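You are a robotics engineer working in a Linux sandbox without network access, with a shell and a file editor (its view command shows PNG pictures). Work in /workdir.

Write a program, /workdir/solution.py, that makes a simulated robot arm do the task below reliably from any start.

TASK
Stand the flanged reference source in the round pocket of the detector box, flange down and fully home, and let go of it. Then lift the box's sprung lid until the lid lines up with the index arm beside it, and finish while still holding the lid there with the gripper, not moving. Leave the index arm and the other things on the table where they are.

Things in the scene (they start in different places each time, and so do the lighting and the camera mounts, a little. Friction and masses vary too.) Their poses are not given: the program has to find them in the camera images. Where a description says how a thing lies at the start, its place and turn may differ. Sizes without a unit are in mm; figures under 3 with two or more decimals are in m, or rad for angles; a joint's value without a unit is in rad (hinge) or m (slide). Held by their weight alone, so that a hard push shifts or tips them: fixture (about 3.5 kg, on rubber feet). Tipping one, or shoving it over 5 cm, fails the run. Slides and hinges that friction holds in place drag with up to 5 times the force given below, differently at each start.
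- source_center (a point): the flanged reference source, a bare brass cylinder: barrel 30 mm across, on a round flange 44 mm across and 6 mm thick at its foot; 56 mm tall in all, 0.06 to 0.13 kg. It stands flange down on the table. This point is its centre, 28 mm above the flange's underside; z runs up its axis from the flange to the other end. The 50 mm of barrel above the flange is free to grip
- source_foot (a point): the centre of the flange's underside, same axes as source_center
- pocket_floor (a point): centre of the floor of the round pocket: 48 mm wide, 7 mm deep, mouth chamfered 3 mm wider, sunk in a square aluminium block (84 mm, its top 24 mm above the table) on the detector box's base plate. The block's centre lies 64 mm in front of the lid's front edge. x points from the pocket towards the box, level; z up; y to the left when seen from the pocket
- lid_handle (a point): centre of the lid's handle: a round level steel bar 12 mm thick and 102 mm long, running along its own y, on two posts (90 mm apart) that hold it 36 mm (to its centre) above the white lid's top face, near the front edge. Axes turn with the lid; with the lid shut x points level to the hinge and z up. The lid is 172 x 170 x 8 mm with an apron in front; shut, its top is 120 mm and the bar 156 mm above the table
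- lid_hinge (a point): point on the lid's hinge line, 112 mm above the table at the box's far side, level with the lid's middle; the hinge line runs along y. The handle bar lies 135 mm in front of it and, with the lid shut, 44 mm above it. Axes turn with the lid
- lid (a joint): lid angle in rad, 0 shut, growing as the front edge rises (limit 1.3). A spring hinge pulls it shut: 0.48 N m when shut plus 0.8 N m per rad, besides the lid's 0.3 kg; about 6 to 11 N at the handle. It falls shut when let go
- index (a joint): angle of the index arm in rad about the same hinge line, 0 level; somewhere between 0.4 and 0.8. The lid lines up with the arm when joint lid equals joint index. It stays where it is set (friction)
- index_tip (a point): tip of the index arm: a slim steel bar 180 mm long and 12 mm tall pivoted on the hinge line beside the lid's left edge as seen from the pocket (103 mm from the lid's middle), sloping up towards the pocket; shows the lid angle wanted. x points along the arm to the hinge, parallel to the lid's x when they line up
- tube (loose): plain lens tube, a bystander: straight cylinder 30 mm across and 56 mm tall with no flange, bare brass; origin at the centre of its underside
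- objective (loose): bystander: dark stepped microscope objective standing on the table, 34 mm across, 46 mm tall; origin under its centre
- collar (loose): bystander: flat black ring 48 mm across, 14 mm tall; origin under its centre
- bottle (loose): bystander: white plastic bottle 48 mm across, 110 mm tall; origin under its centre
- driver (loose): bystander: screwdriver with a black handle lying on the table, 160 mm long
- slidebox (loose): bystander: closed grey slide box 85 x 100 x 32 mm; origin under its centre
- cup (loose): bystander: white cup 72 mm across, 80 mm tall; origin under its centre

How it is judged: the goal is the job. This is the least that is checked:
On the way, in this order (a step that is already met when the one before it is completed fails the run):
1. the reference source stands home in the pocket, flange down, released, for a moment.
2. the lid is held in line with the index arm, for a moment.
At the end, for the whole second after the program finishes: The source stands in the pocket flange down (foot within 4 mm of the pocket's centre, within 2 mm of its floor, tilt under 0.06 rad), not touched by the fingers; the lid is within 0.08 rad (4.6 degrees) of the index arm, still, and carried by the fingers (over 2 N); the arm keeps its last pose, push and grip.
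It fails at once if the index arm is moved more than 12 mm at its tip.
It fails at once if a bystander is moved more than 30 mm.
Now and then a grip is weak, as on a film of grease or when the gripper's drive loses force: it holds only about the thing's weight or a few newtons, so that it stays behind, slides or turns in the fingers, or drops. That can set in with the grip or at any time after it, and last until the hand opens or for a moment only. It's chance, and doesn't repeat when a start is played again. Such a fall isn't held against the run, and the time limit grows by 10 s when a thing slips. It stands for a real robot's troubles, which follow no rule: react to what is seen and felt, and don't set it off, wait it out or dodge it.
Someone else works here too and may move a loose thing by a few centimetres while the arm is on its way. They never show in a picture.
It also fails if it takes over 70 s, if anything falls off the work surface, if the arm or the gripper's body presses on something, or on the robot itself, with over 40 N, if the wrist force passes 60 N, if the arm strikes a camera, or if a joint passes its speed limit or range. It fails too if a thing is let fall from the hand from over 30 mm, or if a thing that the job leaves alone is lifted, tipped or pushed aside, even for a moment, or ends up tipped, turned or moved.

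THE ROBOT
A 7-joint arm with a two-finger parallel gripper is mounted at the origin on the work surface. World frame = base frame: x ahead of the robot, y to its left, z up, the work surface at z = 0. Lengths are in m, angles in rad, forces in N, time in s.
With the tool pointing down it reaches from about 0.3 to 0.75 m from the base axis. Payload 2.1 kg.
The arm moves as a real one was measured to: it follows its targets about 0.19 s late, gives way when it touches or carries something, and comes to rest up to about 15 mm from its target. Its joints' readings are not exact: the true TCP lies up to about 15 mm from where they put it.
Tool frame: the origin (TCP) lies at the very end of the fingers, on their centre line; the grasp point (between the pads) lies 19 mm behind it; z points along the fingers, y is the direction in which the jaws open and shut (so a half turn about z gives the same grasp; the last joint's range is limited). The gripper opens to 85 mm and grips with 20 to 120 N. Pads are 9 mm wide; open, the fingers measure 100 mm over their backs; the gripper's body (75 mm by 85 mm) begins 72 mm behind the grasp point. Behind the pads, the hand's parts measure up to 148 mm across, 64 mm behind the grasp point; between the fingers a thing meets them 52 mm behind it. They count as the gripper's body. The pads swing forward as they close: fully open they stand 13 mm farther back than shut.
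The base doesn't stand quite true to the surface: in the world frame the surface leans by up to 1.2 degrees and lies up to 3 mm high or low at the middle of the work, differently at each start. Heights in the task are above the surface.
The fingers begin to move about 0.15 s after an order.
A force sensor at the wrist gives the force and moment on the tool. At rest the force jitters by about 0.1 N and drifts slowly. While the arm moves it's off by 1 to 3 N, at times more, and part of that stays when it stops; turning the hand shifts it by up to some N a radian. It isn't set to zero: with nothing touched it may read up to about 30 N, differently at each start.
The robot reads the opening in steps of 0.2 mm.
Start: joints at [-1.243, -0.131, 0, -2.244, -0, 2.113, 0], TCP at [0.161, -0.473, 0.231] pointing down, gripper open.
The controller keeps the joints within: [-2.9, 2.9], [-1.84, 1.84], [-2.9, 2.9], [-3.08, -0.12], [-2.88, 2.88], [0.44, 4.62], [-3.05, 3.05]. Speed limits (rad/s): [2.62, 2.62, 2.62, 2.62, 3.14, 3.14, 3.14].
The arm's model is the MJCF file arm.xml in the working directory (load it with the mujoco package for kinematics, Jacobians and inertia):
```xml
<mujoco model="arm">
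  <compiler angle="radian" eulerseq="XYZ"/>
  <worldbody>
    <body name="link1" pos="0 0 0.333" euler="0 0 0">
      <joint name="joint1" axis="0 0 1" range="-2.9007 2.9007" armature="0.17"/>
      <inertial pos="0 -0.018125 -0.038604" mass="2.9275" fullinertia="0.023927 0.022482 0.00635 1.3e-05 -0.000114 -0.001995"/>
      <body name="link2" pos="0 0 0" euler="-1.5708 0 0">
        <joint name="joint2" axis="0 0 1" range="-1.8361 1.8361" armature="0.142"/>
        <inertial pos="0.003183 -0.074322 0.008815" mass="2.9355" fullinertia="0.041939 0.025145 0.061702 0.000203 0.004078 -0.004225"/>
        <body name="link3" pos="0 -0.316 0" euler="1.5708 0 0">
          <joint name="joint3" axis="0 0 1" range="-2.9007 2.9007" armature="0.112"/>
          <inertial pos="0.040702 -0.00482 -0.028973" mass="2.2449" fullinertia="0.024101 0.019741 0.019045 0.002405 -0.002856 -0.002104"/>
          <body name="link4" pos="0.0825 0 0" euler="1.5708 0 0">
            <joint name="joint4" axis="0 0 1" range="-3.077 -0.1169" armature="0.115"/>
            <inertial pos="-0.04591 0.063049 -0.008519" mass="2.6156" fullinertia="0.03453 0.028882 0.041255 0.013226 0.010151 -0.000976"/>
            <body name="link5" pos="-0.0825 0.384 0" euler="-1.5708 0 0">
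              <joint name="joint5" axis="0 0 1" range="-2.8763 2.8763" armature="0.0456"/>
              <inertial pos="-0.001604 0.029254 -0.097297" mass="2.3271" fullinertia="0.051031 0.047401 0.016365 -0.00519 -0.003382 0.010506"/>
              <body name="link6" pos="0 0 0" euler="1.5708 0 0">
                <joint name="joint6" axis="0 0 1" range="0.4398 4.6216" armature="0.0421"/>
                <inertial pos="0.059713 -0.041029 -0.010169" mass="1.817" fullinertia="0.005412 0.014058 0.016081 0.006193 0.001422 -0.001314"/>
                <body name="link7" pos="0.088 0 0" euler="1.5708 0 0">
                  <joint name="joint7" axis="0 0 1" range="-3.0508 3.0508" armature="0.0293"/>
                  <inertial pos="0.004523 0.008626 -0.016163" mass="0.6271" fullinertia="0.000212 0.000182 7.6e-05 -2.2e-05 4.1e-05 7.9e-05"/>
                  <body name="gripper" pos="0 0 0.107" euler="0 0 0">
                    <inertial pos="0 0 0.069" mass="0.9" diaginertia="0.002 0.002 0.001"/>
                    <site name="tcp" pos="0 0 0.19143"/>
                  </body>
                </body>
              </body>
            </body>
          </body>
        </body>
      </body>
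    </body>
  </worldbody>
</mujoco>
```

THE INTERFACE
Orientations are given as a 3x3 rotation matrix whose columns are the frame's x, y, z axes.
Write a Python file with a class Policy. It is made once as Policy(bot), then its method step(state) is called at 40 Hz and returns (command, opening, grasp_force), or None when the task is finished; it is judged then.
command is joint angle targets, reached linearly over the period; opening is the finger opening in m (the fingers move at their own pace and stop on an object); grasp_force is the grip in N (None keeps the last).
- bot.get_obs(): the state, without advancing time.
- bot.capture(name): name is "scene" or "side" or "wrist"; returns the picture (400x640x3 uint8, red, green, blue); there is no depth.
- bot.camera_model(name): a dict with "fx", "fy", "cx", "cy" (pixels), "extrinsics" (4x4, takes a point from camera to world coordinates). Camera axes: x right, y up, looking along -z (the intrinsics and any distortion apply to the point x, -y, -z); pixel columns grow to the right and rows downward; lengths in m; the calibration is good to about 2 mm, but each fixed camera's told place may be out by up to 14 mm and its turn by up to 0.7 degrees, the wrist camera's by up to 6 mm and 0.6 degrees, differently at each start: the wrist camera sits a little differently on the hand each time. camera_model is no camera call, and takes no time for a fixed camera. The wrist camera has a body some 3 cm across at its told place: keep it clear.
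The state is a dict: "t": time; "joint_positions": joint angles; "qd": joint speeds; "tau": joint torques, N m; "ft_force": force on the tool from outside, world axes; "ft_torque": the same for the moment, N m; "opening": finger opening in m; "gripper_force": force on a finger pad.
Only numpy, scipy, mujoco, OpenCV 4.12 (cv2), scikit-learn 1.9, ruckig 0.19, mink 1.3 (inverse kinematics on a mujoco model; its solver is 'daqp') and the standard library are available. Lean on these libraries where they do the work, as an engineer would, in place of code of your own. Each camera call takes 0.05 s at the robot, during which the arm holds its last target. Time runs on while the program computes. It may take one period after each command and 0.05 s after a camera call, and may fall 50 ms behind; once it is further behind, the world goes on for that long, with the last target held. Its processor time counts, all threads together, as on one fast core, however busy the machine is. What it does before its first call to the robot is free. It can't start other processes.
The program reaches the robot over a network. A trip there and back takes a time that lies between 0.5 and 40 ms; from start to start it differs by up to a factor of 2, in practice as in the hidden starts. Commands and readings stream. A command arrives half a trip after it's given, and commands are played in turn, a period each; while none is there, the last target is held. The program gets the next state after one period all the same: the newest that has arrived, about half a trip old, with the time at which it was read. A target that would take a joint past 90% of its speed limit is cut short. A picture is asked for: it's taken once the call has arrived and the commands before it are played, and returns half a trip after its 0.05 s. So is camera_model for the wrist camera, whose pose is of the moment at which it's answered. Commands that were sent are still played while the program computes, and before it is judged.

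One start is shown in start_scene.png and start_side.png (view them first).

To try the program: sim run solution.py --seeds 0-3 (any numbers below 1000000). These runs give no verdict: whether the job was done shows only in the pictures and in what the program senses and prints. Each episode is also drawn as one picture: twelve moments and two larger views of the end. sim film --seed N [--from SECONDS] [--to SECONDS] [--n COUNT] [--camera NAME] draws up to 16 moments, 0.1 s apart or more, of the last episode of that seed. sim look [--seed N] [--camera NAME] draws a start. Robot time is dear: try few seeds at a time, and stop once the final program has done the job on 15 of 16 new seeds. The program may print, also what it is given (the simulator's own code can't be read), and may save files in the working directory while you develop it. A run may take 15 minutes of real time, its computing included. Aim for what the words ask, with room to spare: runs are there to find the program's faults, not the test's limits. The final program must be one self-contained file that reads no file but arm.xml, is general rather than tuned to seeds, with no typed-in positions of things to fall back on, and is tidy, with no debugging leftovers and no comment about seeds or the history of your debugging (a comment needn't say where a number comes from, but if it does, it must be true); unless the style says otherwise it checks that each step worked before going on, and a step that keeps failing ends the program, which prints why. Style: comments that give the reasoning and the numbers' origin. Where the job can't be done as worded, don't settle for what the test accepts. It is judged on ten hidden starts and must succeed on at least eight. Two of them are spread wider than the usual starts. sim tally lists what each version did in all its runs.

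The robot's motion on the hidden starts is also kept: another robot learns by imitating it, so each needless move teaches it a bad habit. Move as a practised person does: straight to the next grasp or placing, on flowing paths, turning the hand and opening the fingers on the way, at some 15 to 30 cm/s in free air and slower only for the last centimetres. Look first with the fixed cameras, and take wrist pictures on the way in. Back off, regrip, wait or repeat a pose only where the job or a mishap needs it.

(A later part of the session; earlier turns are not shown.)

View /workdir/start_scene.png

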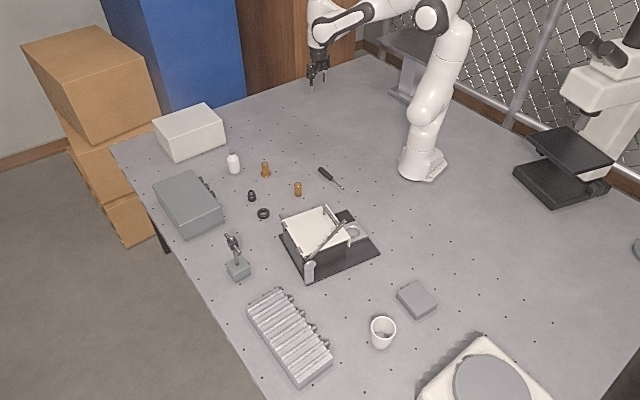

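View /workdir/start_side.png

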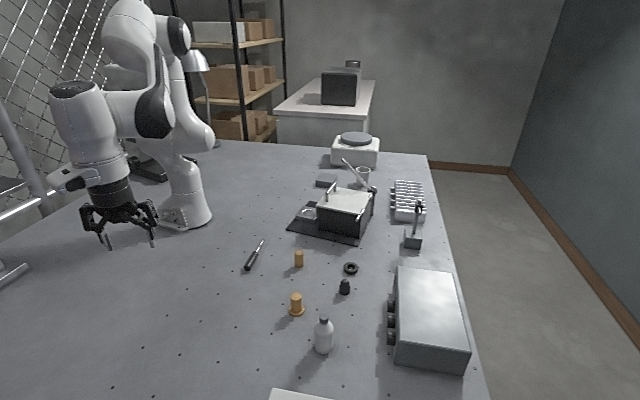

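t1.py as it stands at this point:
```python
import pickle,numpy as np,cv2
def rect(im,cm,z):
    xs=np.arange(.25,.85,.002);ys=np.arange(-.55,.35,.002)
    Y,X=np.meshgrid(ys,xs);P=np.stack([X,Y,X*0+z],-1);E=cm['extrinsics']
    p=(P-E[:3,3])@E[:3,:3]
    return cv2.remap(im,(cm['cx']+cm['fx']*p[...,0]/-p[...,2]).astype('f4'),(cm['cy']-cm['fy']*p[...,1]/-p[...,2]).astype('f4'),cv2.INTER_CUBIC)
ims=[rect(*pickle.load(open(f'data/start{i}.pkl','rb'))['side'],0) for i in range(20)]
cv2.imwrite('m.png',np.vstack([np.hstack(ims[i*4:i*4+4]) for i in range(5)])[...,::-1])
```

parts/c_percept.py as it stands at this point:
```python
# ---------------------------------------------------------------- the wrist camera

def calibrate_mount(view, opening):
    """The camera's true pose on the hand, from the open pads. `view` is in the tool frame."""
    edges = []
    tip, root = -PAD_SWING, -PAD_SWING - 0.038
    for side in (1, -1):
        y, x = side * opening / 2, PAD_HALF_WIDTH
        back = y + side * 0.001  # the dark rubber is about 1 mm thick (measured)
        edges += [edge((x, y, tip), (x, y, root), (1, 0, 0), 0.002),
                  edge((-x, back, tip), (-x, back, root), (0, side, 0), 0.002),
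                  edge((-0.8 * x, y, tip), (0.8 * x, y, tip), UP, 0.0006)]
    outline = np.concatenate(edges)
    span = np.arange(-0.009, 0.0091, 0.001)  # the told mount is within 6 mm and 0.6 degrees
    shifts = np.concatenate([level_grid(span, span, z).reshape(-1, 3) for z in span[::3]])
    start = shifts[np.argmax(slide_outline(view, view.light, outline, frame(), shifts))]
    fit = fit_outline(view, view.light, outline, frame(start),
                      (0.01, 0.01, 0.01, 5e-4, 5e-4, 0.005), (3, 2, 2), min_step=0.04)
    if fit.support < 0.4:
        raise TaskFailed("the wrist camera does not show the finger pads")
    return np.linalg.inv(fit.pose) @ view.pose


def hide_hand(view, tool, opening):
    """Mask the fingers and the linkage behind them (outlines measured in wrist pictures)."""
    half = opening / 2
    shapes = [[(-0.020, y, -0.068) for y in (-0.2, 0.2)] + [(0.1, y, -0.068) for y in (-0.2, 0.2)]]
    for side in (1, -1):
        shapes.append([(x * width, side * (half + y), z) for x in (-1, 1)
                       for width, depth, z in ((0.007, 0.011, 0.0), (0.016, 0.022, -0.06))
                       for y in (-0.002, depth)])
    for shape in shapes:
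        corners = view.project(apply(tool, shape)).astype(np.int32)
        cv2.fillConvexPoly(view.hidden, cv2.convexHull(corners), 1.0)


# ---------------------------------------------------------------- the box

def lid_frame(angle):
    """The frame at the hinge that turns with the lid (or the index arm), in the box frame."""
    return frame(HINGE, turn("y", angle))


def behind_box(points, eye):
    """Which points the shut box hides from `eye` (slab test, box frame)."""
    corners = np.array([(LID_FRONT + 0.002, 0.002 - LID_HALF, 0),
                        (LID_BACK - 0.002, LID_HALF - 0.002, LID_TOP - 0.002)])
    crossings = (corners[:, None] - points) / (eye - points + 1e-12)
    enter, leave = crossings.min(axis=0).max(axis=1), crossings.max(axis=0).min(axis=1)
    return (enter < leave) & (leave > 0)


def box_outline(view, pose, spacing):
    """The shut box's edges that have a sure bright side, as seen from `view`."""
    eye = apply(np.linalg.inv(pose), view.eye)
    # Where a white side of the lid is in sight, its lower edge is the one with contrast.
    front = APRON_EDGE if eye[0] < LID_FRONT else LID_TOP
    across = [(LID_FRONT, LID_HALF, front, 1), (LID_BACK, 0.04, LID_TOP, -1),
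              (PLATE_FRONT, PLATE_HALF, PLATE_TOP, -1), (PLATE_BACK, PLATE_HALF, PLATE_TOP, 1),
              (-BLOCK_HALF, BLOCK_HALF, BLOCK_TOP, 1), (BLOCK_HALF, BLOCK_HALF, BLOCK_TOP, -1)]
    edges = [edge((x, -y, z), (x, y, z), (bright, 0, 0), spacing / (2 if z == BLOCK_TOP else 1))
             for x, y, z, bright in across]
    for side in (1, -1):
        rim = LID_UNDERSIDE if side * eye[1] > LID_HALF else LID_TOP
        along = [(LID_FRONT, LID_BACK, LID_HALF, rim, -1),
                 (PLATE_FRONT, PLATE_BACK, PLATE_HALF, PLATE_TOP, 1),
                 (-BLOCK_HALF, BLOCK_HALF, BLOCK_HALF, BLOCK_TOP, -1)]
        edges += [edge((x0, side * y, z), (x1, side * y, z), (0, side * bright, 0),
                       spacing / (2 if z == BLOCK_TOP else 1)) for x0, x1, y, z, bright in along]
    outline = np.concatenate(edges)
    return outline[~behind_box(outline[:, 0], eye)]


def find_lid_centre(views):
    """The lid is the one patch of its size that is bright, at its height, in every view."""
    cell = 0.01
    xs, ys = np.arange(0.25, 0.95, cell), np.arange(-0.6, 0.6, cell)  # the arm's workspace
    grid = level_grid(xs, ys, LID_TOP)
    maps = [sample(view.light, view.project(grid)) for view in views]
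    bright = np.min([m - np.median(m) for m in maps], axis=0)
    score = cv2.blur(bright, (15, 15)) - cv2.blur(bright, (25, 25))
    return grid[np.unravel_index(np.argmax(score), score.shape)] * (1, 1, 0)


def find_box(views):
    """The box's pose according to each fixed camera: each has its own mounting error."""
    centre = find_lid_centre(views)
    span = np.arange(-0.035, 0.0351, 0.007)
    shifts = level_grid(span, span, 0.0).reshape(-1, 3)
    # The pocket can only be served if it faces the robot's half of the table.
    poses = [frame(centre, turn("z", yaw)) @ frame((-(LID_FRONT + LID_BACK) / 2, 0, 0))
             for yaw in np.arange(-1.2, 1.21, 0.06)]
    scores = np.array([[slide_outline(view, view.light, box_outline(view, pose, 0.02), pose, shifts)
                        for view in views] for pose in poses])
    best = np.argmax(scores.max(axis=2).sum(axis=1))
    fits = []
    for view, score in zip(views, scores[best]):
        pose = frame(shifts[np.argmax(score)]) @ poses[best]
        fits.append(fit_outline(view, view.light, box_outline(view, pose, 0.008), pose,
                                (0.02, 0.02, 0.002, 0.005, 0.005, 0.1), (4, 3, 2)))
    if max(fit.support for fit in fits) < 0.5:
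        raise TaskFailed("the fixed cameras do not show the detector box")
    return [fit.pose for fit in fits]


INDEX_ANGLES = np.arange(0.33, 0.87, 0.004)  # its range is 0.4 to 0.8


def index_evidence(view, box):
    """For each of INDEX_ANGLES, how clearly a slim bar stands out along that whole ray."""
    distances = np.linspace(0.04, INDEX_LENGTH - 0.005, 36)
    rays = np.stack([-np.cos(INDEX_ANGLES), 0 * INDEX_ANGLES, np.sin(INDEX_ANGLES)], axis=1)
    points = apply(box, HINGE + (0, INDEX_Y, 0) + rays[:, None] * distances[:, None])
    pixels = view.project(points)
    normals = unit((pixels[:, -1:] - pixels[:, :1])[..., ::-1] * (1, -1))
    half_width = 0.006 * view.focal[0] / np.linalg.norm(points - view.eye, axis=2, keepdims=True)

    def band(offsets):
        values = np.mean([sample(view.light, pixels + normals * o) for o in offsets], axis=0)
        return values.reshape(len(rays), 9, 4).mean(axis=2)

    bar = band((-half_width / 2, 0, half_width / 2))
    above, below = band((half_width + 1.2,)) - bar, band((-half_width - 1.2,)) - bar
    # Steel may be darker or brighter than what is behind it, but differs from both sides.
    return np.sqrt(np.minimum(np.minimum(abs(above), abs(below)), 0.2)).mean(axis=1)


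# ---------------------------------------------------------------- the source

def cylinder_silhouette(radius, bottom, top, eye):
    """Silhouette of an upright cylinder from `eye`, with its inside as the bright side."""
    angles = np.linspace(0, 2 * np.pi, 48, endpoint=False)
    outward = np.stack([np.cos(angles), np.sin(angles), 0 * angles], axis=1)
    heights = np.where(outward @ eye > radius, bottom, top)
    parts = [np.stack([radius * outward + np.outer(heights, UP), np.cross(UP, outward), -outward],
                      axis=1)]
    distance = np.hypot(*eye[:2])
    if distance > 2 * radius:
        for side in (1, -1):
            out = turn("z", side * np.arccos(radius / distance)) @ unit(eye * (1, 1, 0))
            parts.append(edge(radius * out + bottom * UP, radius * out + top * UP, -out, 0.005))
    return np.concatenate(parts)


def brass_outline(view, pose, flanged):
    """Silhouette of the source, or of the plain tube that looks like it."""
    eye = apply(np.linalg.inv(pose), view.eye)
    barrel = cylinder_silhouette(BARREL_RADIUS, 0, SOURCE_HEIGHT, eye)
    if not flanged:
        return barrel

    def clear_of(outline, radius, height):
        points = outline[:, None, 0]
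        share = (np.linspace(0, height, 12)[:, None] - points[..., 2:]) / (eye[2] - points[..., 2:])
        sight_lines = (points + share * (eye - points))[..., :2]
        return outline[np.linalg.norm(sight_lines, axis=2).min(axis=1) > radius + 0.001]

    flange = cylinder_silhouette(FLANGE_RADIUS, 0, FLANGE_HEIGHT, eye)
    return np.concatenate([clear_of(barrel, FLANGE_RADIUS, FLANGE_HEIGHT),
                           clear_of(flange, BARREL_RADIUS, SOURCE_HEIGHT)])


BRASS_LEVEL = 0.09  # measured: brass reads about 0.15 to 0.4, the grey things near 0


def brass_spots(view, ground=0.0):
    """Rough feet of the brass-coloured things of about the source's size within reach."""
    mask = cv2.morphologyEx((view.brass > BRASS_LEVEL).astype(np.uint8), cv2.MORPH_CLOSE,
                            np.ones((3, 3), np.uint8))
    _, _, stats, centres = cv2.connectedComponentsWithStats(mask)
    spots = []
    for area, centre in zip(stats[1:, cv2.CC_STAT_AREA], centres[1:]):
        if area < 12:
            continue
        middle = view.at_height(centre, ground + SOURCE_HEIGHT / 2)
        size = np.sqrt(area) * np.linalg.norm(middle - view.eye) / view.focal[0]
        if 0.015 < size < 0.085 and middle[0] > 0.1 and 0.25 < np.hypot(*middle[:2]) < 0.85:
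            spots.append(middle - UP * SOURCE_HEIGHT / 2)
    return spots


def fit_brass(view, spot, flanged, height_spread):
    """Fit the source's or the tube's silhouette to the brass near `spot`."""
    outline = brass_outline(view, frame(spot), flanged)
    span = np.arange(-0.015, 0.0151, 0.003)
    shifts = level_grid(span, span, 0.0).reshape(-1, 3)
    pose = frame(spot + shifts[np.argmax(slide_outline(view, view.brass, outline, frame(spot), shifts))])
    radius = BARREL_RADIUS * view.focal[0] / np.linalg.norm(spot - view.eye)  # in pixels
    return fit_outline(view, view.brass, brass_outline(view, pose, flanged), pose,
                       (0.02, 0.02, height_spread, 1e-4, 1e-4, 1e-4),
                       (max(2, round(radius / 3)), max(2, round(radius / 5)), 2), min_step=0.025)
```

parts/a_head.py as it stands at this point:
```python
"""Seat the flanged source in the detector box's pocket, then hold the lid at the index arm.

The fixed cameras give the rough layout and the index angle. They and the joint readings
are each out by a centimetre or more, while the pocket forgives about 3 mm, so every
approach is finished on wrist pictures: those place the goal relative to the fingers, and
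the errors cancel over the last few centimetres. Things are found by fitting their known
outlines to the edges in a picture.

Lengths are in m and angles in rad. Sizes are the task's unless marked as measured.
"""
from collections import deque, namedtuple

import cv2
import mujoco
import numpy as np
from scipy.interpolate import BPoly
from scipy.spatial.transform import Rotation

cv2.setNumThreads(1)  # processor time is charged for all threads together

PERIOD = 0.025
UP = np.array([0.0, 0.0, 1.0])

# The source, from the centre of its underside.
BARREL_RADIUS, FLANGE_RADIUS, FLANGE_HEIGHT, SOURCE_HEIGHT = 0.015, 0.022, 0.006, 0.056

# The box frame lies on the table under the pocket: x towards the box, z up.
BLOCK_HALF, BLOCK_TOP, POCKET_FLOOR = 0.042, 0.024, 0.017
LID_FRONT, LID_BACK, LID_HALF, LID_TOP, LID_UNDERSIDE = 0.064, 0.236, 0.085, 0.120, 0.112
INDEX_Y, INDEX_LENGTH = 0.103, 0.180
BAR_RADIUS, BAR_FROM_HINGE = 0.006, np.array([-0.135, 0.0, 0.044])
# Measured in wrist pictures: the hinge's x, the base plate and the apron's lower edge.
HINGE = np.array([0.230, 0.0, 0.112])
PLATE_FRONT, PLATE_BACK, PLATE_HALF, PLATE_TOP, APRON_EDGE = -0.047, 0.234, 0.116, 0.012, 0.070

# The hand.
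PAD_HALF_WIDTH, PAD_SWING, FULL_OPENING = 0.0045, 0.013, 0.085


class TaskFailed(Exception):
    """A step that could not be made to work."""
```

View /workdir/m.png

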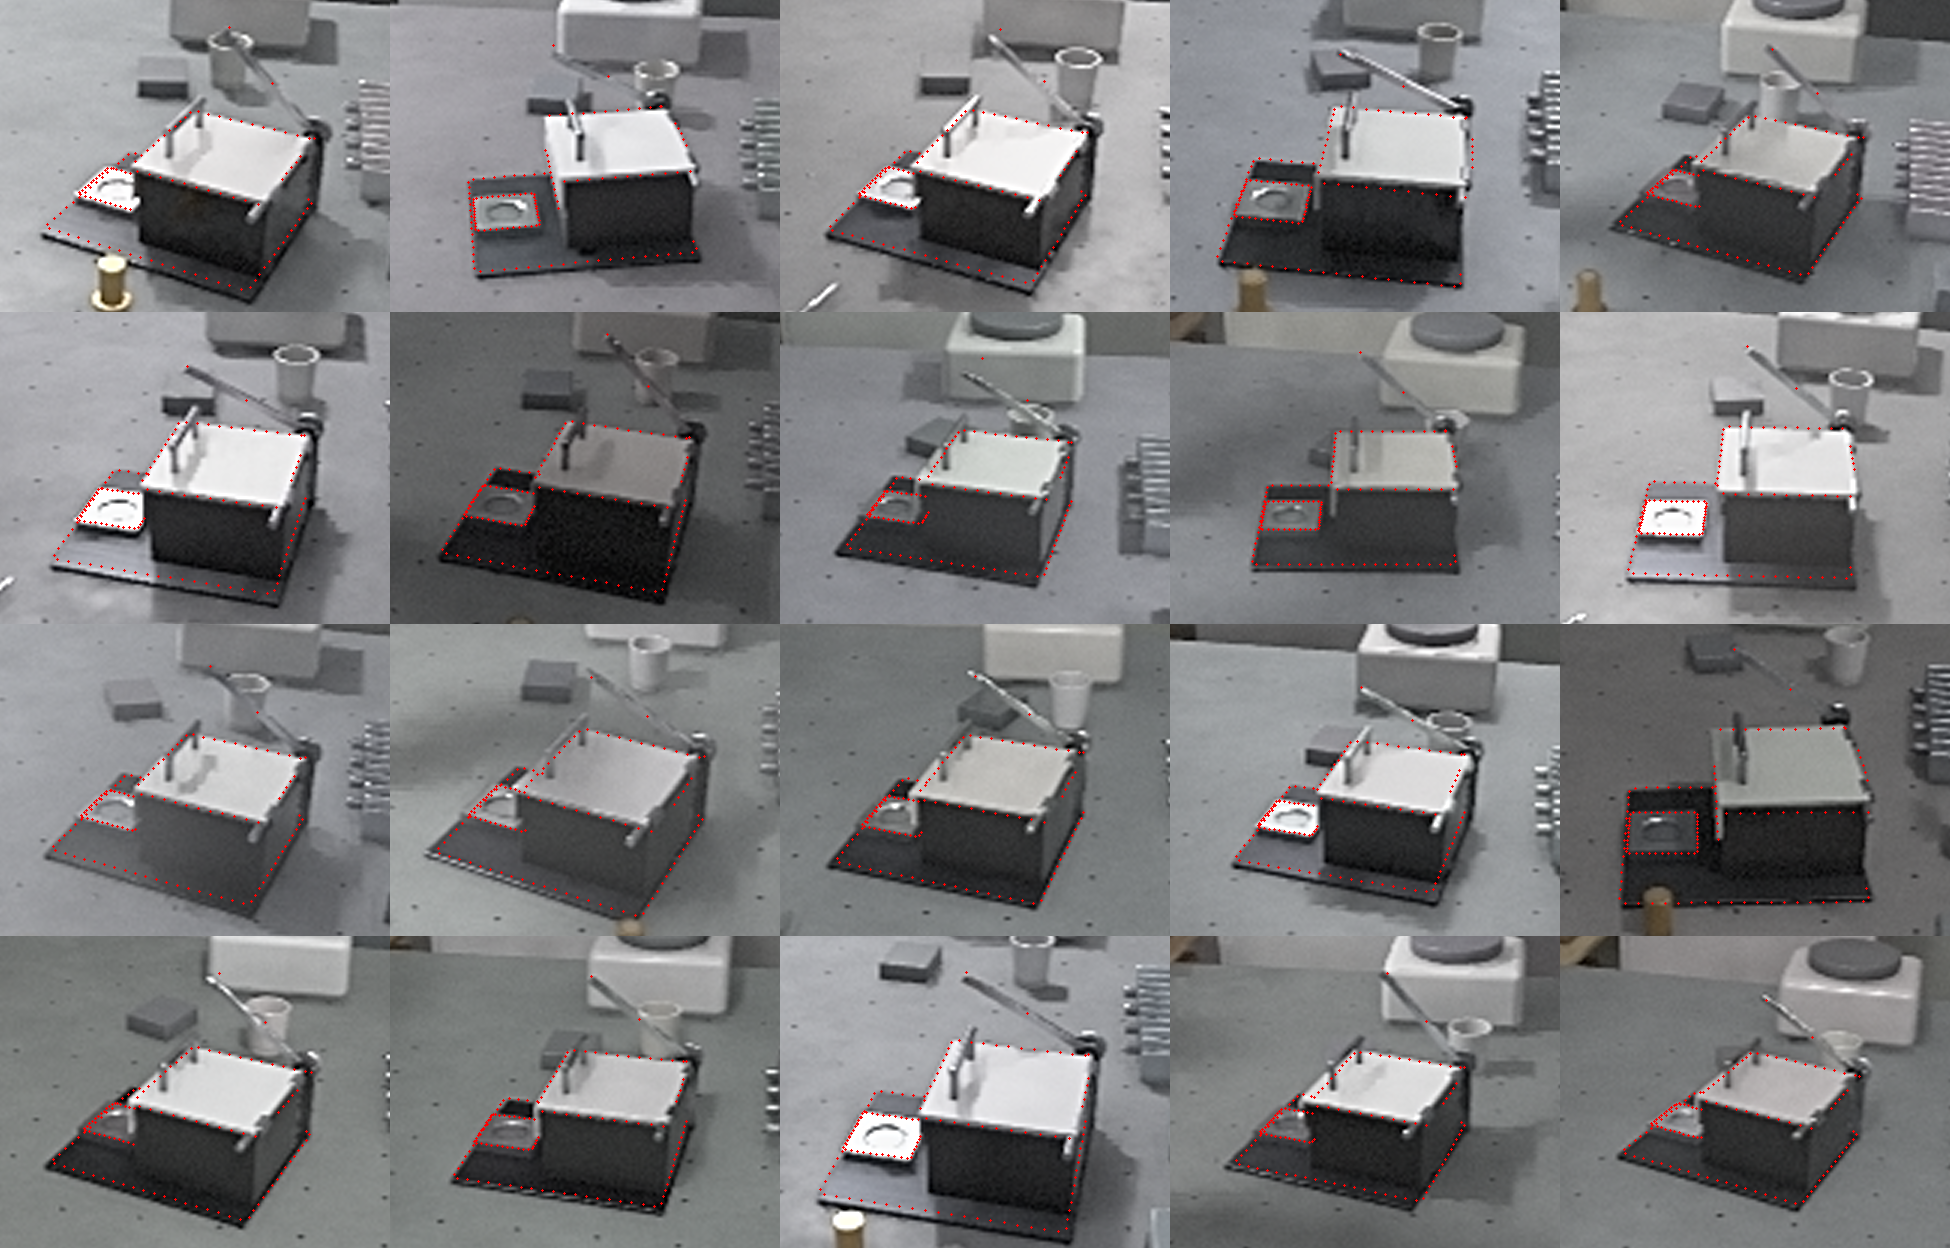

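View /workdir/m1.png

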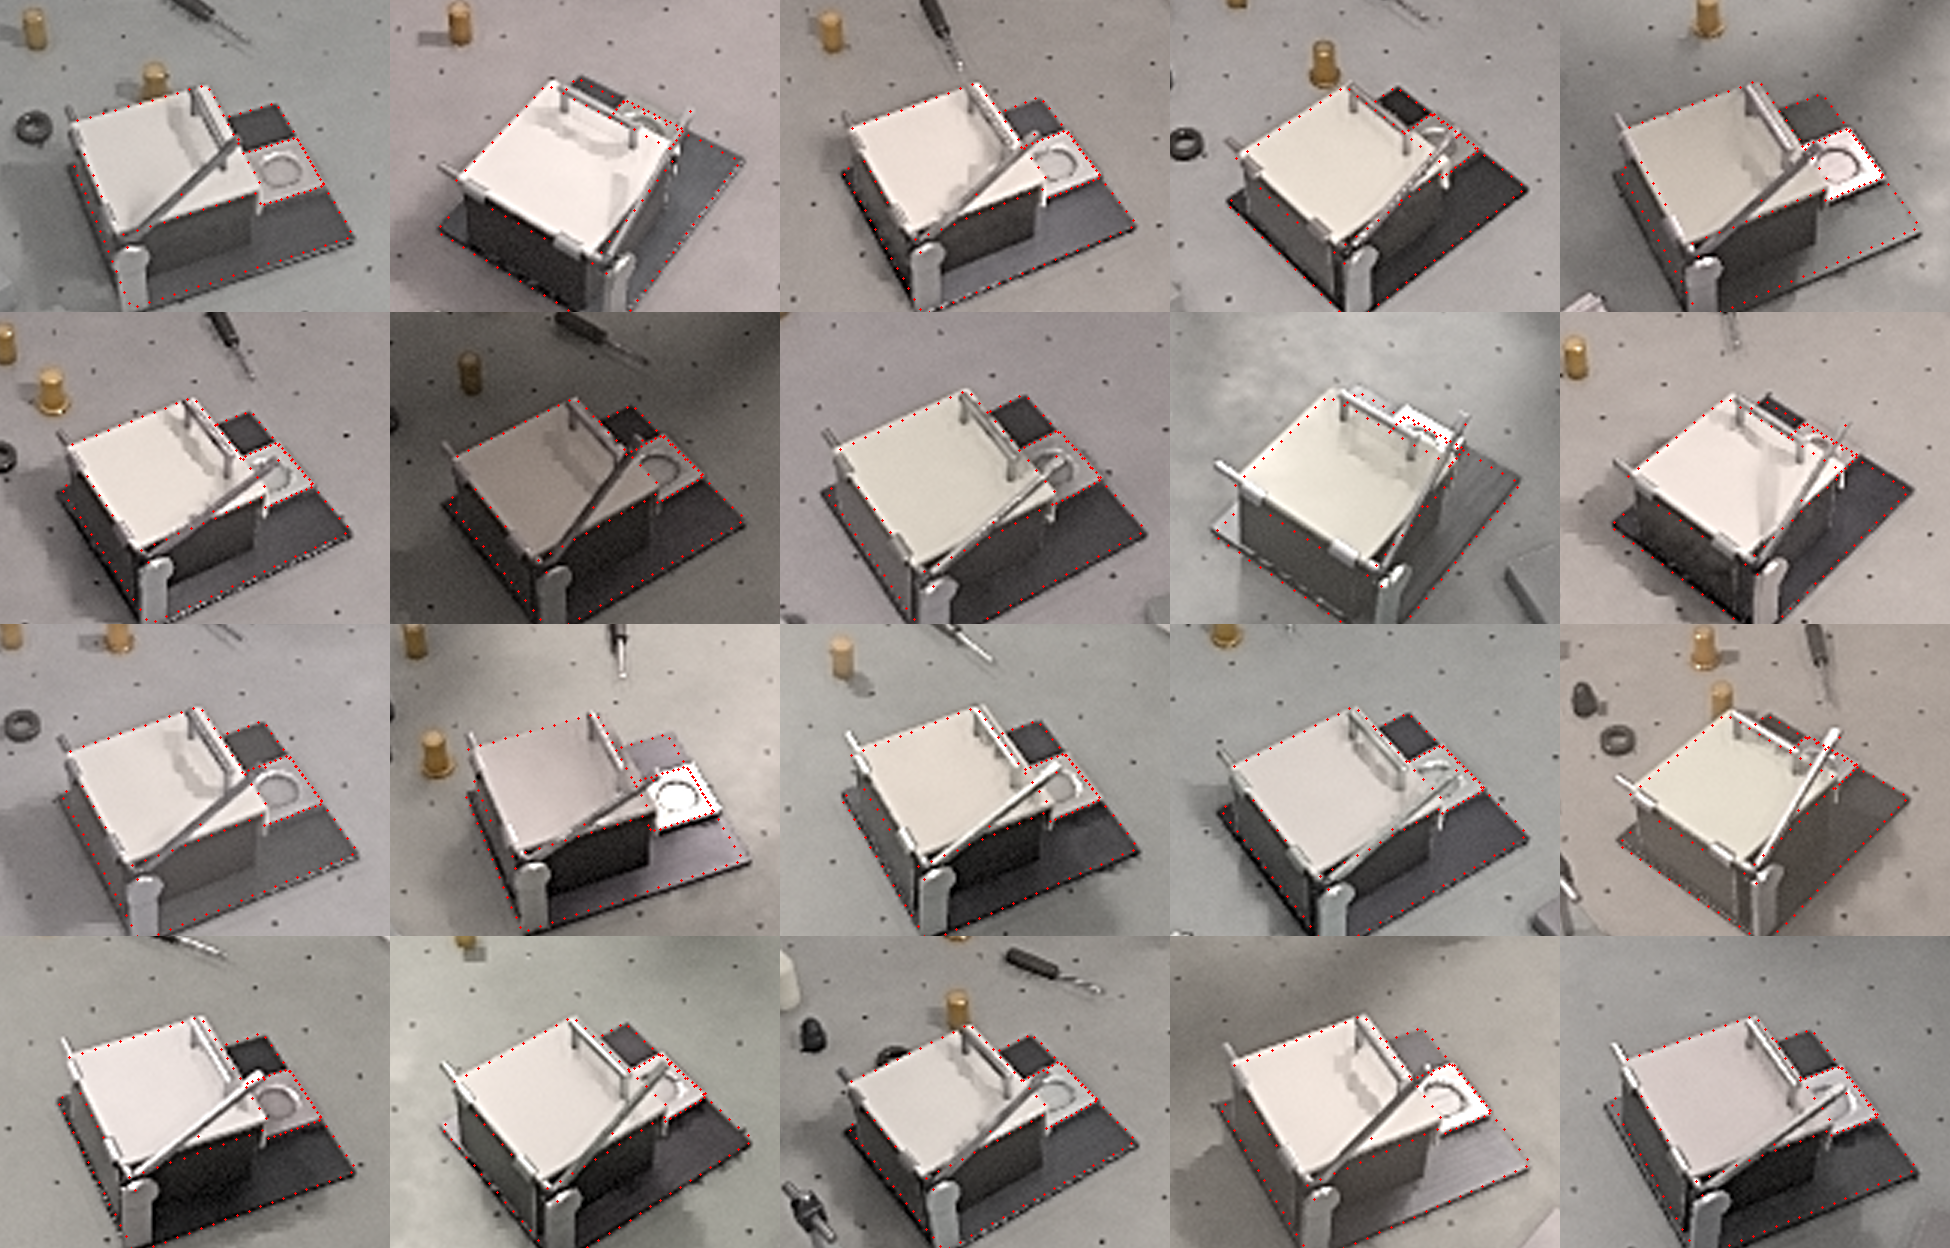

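```bash
cd /workdir; cat > t5.py <<'E'
exec(open('tv.py').read())
import collections
ims=[]
for i in (4,18,8,5,6,16):
    d=pickle.load(open(f'data/start{i}.pkl','rb'));M,M2=mount(d);v=View(*d['wrist'],M2)
    ims.append(draw(d['wrist'][0],v.project(np.array([(x,y,z) for x in(-.0045,.0045) for y in(.0427,-.0427) for z in np.linspace(-.013,-.057,8)])),(300,320),(240,80),2))
mosaic(ims,2)
R=collections.defaultdict(list)
for i in (0,1,6):
    d,log,pics=pickle.load(open(f'data/probe{i}.pkl','rb'));M,M2=mount(d);B=find_box([View(*d[k]) for k in('scene','side')])[0]
    for tag,im,a,b in pics[2:]:
        tool=frame(*A.fk(b['joint_positions']));v=View(im,d['wrist'][1],tool@M2);hide_hand(v,tool,b['opening'])
        sp=np.arange(-.04,.0401,.004);sh=level_grid(sp,sp,0.).reshape(-1,3);P=frame(sh[slide_outline(v,v.light,box_outline(v,B,.015),B,sh).argmax()])@B
        o=box_outline(v,P,.005);f=fit_outline(v,v.light,o,P,[.02]*3+[.03,.03,.05],(12,8,4,2));print(i,tag,P6(f.pose),round(f.support,2),f.count,(A.fk(b['joint_positions'])[0]-A.fk(a['joint_positions'])[0])*1e3)
        px,n=project_outline(v,f.pose,o);off,h=find_steps(v.light,px,n,4);ok=v.sees(px)&(h>.06);dist=np.linalg.norm(apply(f.pose,o[:,0])-v.eye,axis=1)
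        for s,e in zip(o[ok],(off*dist/358*1e3)[ok]):
            ax=int(abs(s[2,1])>.5);R[('xy'[ax],round(s[0,ax],4),round(s[0,2],3))].append(e*s[2,ax])
for k,r in sorted(R.items()):print(k[0],k[1],k[2],len(r),np.percentile(r,[15,50,85]))
E
python t5.py
```

View /workdir/m.png

```text
Traceback (most recent call last):
  File "/workdir/t5.py", line 10, in <module>
    d,log,pics=pickle.load(open(f'data/probe{i}.pkl','rb'));M,M2=mount(d);B=find_box([View(*d[k]) for k in('scene','side')])[0]
                                                                 ~~~~~^^^
  File "<string>", line 8, in mount
KeyError: 'st'
```

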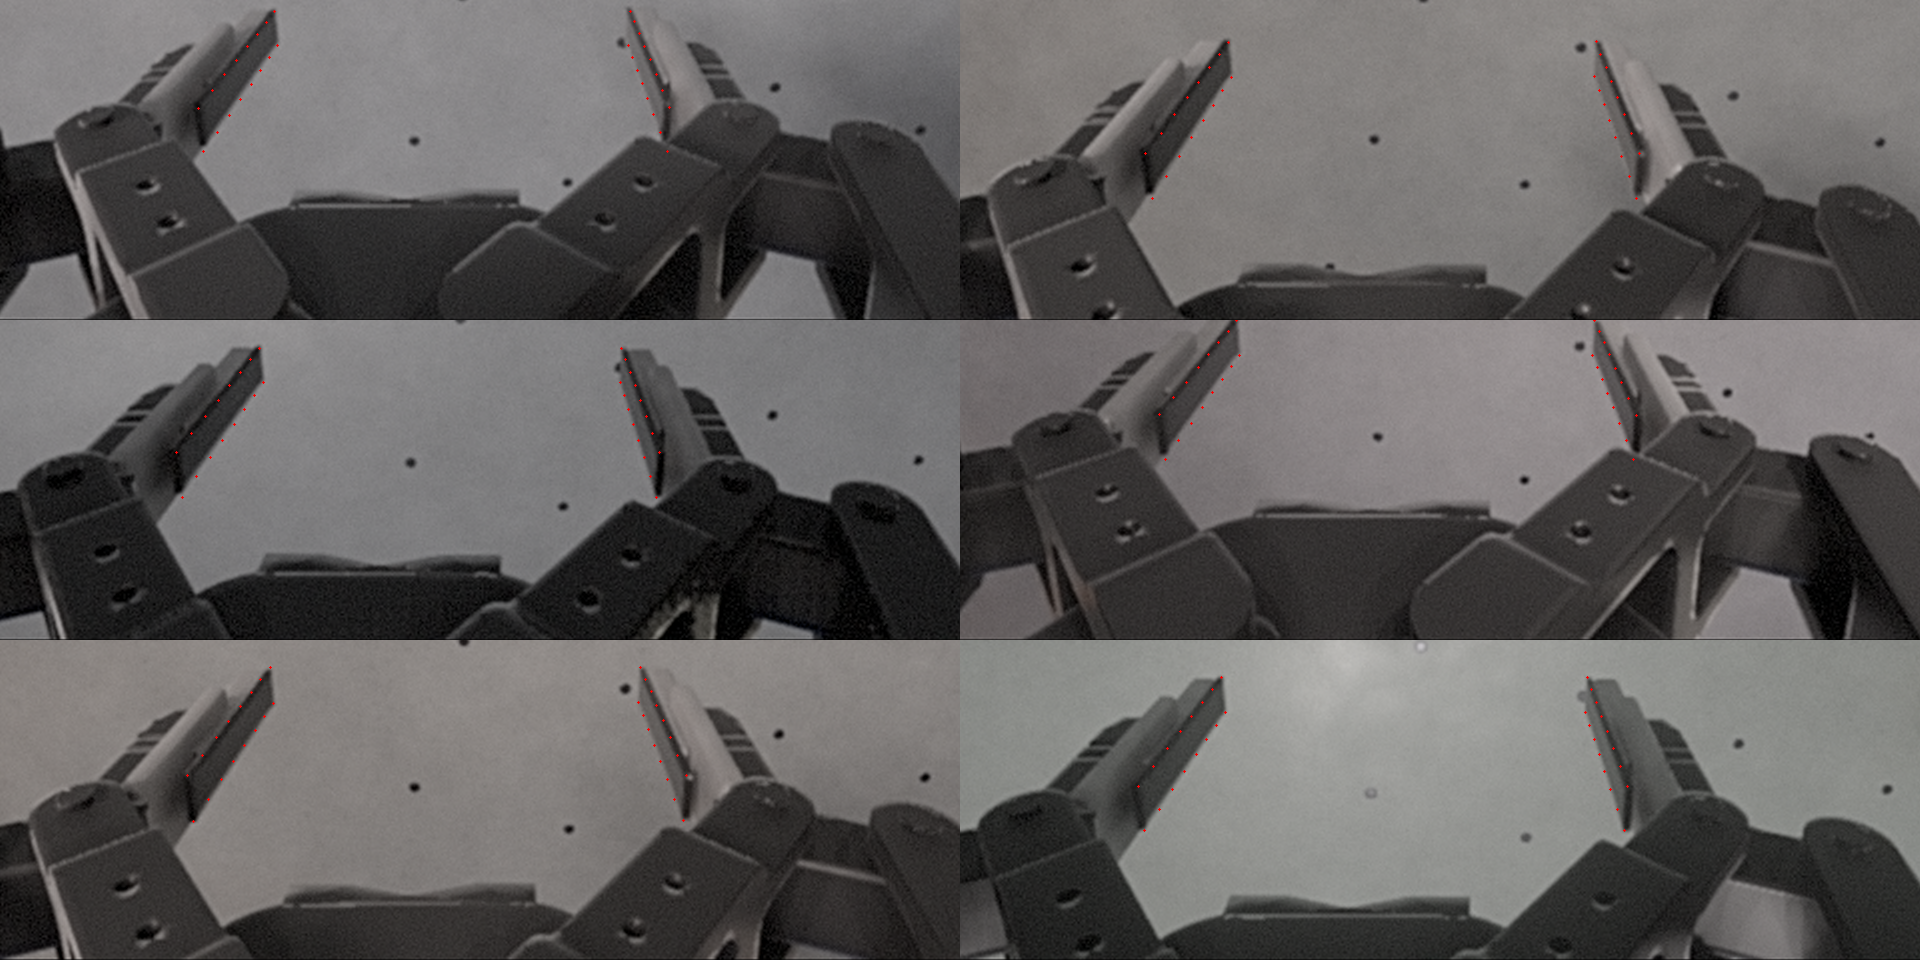

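```bash
cd /workdir; sed -i "s/;M,M2=mount(d);B=find_box/;d['st']=log[0][0];M,M2=mount(d);B=find_box/" t5.py
sed -i 's/side \* 0.001  # the dark rubber is about 1 mm thick (measured)/side * 0.0006  # the dark rubber shows 0.6 mm thick (measured)/' parts/c_percept.py; python t5.py
```

```text
0 still [479.92  71.46  10.6   -1.57  -3.45 -16.84] 0.65 304 [-0.    0.    0.01]
0 mid [482.36  84.3    5.82  -1.47  -2.71 -16.32] 0.71 267 [ 2.63 13.09 -9.83]
0 still [480.87  76.54  13.35  -0.75   0.16 -16.23] 0.85 252 [0.   0.01 0.  ]
0 still [481.36  80.1    9.47  -0.33   0.9  -16.38] 0.72 159 [-0.    0.01  0.  ]
0 still [482.62  73.81  12.52  -0.86  -2.82 -16.49] 0.76 309 [-0.    0.01 -0.02]
0 still [486.04  71.65  12.28  -1.5   -1.87 -16.73] 0.51 349 [ 0.01 -0.01  0.01]
0 still [482.57  80.22  14.2   -1.27   1.24 -16.2 ] 0.63 331 [ 0.    0.   -0.01]
1 still [467.4   88.4    5.31  -0.47  -0.39  14.93] 0.68 300 [-0.    0.02 -0.  ]
1 mid [465.25  98.75   0.52  -1.27  -1.3   15.86] 0.68 294 [-3.56 12.41 -9.74]
1 still [468.46  91.74   8.45  -1.17  -1.53  15.98] 0.66 267 [0.01 0.01 0.01]
1 still [467.42  94.39   6.59  -0.96   1.22  16.2 ] 0.73 205 [ 0.01 -0.01  0.01]
1 still [469.39  90.49   8.38  -0.07  -1.06  15.74] 0.72 324 [-0.02  0.01 -0.03]
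1 still [473.14  87.61  15.38  -2.57  -0.21  15.47] 0.53 336 [-0.01  0.    0.01]
1 still [469.59  96.93   5.9   -2.23   0.29  15.73] 0.53 319 [0.01 0.02 0.03]
6 still [459.5   60.14  12.37  -2.08  -3.25  -4.14] 0.68 306 [-0.01 -0.   -0.02]
6 mid [460.29  73.93   3.4   -1.56  -2.03  -3.97] 0.78 270 [-0.09 12.56 -9.61]
6 still [460.6   65.41  12.37  -1.02  -0.13  -3.79] 0.78 255 [-0.    0.02 -0.01]
6 still [460.98  68.55   9.09  -0.62   0.09  -3.67] 0.78 181 [ 0.  0. -0.]
6 still [461.81  63.51  12.53  -0.3   -1.68  -4.19] 0.69 311 [-0.  0.  0.]
6 still [465.16  60.87  15.57  -1.95  -1.09  -4.18] 0.72 353 [ 0.01  0.   -0.01]
6 still [460.95  69.79  14.43  -1.55   2.33  -3.76] 0.63 341 [-0.    0.   -0.01]
x -0.047 0.012 839 [-0.69  0.04  2.01]
x -0.042 0.024 656 [-0.11  0.26  1.07]
x 0.042 0.024 621 [-0.3   0.01  0.33]
x 0.064 0.07 372 [-1.36 -0.41 -0.  ]
x 0.064 0.12 76 [-0.26 -0.02  0.2 ]
x 0.234 0.012 33 [-0.63  0.88  3.91]
x 0.236 0.12 45 [-0.91 -0.42  0.01]
y -0.116 0.012 602 [-1.85 -0.38  0.07]
y -0.085 0.112 130 [-0.3   0.06  0.67]
y -0.085 0.12 81 [-0.25  0.18  0.92]
y -0.042 0.024 646 [-0.35 -0.03  0.19]
y 0.042 0.024 658 [-0.04  0.29  0.87]
y 0.085 0.12 79 [-3.01 -0.39 -0.04]
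y 0.116 0.012 469 [-0.4   0.01  0.79]
```

```bash
cd /workdir; python - <<'E'
s=open('parts/c_percept.py').read()
s=s.replace('''    # Where a white side of the lid is in sight, its lower edge is the one with contrast.
    front = APRON_EDGE if eye[0] < LID_FRONT else LID_TOP
    across = [(LID_FRONT, LID_HALF, front, 1), (LID_BACK, 0.04, LID_TOP, -1),
              (PLATE_FRONT, PLATE_HALF, PLATE_TOP, -1), (PLATE_BACK, PLATE_HALF, PLATE_TOP, 1),
''','''    # Where a side of the lid or the plate is in sight, its lower edge is the one with contrast.
    across = [(LID_FRONT, LID_HALF, APRON_EDGE if eye[0] < LID_FRONT else LID_TOP, 1),
              (LID_BACK, 0.04, LID_UNDERSIDE if eye[0] > LID_BACK else LID_TOP, -1),
              (PLATE_FRONT, PLATE_HALF, PLATE_UNDERSIDE if eye[0] < PLATE_FRONT else PLATE_TOP, -1),
              (PLATE_BACK, PLATE_HALF, PLATE_UNDERSIDE if eye[0] > PLATE_BACK else PLATE_TOP, 1),
''').replace('''        along = [(LID''','''        plate = PLATE_UNDERSIDE if side * eye[1] > PLATE_HALF else PLATE_TOP
        along = [(LID''').replace("PLATE_BACK, PLATE_HALF, PLATE_TOP, 1)","PLATE_BACK, PLATE_HALF, plate, 1)")
open('parts/c_percept.py','w').write(s)
s=open('parts/a_head.py').read()
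s=s.replace("PLATE_FRONT, PLATE_BACK, PLATE_HALF, PLATE_TOP, APRON_EDGE = -0.047, 0.234, 0.116, 0.012, 0.070","PLATE_FRONT, PLATE_BACK, PLATE_HALF = -0.047, 0.234, 0.116\nPLATE_UNDERSIDE, PLATE_TOP, APRON_EDGE = 0.002, 0.010, 0.070")
open('parts/a_head.py','w').write(s)
E
cat > t6.py <<'E'
exec(open('tv.py').read())
from scipy.optimize import least_squares
names='PLATE_FRONT PLATE_BACK PLATE_HALF PLATE_UNDERSIDE PLATE_TOP APRON_EDGE LID_BACK LID_FRONT LID_HALF'.split()
S=[]
for i in (0,1,6):
    d,log,pics=pickle.load(open(f'data/probe{i}.pkl','rb'));d['st']=log[0][0];M,M2=mount(d);B=find_box([View(*d[k]) for k in('scene','side')])[0]
    for tag,im,a,b in pics[2:]:
        if tag=='mid':continue
        tool=frame(*A.fk(b['joint_positions']));v=View(im,d['wrist'][1],tool@M2);hide_hand(v,tool,b['opening'])
        sp=np.arange(-.04,.0401,.004);sh=level_grid(sp,sp,0.).reshape(-1,3);P=frame(sh[slide_outline(v,v.light,box_outline(v,B,.015),B,sh).argmax()])@B
        S.append([v,fit_outline(v,v.light,box_outline(v,P,.005),P,[.02]*3+[.03,.03,.05],(12,8,4,2)).pose,1,(i,b['joint_positions'],M2)])
for i in range(10):
    d=pickle.load(open(f'data/start{i}.pkl','rb'));V=[View(*d[k]) for k in('scene','side')]
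    S+=[[v,b,0,None] for v,b in zip(V,find_box(V))]
G=globals()
for it in range(4):
    C=[]
    for v,P,w,_ in S:
        o=box_outline(v,P,.008);px,n=project_outline(v,P,o);off,h=find_steps(v.light,px,n,3);ok=v.sees(px)&(h>.08);p=o[ok,0]
        Dm=np.zeros((len(p),3,len(names)))
        for k,nm in enumerate(names):
            ax=1 if 'HALF' in nm else 0 if nm.endswith(('FRONT','BACK')) else 2
            m=np.isclose(abs(p[:,ax]) if ax==1 else p[:,ax],G[nm],atol=1e-9);Dm[m,ax,k]=np.sign(p[m,ax]) if ax==1 else 1
        C.append((p,Dm,(px+n*off[:,None])[ok],n[ok]))
    N=len(names)+4
    pose=lambda P,y:frame(P[:3,3]+y[:3],Rotation.from_rotvec(y[3:]).as_matrix()@P[:3,:3])
    def res(x):
        r=[]
        for j,((v,P,w,_),(p,Dm,uv,n)) in enumerate(zip(S,C)):
            u=v.project(apply(pose(P,x[N+6*j:N+6*j+6]),p+Dm@x[:len(names)]))
            if w and it==3:
                f,k,cx,cy=x[N-4:N];e=u-v.centre;u=v.centre+e*(1+f+k*(e**2).sum(1,keepdims=True)/358**2)+(cx*100,cy*100)
            r.append(((u-uv)*n).sum(1))
        return np.hstack(r)
    r=least_squares(res,np.zeros(N+6*len(S)),loss='soft_l1',f_scale=.2,max_nfev=15,x_scale=.01)
    if it<3:
        for k,nm in enumerate(names):G[nm]+=r.x[k]
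        for j,s in enumerate(S):s[1]=pose(s[1],r.x[N+6*j:N+6*j+6])
    print({n:round(float(G[n])*1e3,1) for n in names},r.x[:N]*1e3,r.cost,np.median(abs(r.fun)))
for s in S[:18]:print(P6(s[1]))
pickle.dump([(np.linalg.inv(s[0].pose)@s[1],s[3]) for s in S[:18]],open('data/poses.pkl','wb'))
E
time python t6.py
```

```text
{'PLATE_FRONT': -46.6, 'PLATE_BACK': 237.0, 'PLATE_HALF': 117.3, 'PLATE_UNDERSIDE': -0.9, 'PLATE_TOP': 9.3, 'APRON_EDGE': 67.3, 'LID_BACK': 231.5, 'LID_FRONT': 63.0, 'LID_HALF': 83.3} [    0.43     3.01     1.27    -2.9     -0.7     -2.74    -4.46    -0.99    -1.67   265.94  -539.61 -1212.91 -1354.26] 313.36028644833976 0.17398719001552082
{'PLATE_FRONT': -46.6, 'PLATE_BACK': 237.3, 'PLATE_HALF': 117.6, 'PLATE_UNDERSIDE': -0.4, 'PLATE_TOP': 8.7, 'APRON_EDGE': 68.4, 'LID_BACK': 230.7, 'LID_FRONT': 62.5, 'LID_HALF': 82.9} [  -0.04    0.33    0.33    0.54   -0.57    1.11   -0.82   -0.47   -0.41  -91.09 -116.23   47.96   -6.59] 297.66102290532876 0.16826544304244956
{'PLATE_FRONT': -46.6, 'PLATE_BACK': 237.6, 'PLATE_HALF': 117.7, 'PLATE_UNDERSIDE': -0.4, 'PLATE_TOP': 8.6, 'APRON_EDGE': 68.1, 'LID_BACK': 230.9, 'LID_FRONT': 62.7, 'LID_HALF': 82.9} [ -0.01   0.28   0.11  -0.03  -0.13  -0.29   0.15   0.16   0.    11.53 -20.77   9.11   7.76] 302.08275823815194 0.16739686068288853
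{'PLATE_FRONT': -46.6, 'PLATE_BACK': 237.6, 'PLATE_HALF': 117.7, 'PLATE_UNDERSIDE': -0.4, 'PLATE_TOP': 8.6, 'APRON_EDGE': 68.1, 'LID_BACK': 230.9, 'LID_FRONT': 62.7, 'LID_HALF': 82.9} [ -0.15   0.03   0.12   0.06   0.18   0.47   0.07  -0.01  -0.05  -9.02 -16.37  -2.72  24.04] 295.46965810959307 0.16473563876095673
[479.21  71.39  11.07  -0.74  -1.11 -16.62]
[481.55  76.25  11.77  -0.87  -0.49 -16.16]
[482.8   79.74   9.16  -0.58  -0.48 -15.94]
[481.97  73.92  13.23  -1.25  -0.76 -16.46]
[486.19  72.73  12.35   0.21  -1.28 -16.56]
[483.61  81.08  12.92   0.37  -0.58 -16.04]
[466.62  87.11   8.87  -1.35   1.21  15.67]
[468.06  91.63   8.79  -1.12   1.64  16.06]
[468.26  94.64   6.36  -0.98   1.6   16.29]
[468.88  90.01  10.89  -1.36   0.67  15.85]
[472.07  88.95  11.36  -1.07   0.39  15.59]
[468.91  96.55  11.07  -0.62   0.81  16.24]
[459.39  60.75  10.46  -0.83  -0.25  -3.96]
[461.    65.3   11.29  -1.1   -0.06  -3.86]
[461.61  68.43   8.89  -0.84  -0.57  -3.6 ]
[461.13  63.43  13.03  -1.38   0.17  -4.03]
[464.32  62.15  12.24  -0.4   -0.3   -4.17]
[461.75  70.66  13.19  -0.01   0.5   -3.55]

real	0m28.980s
user	1m0.897s
sys	0m0.571s
```

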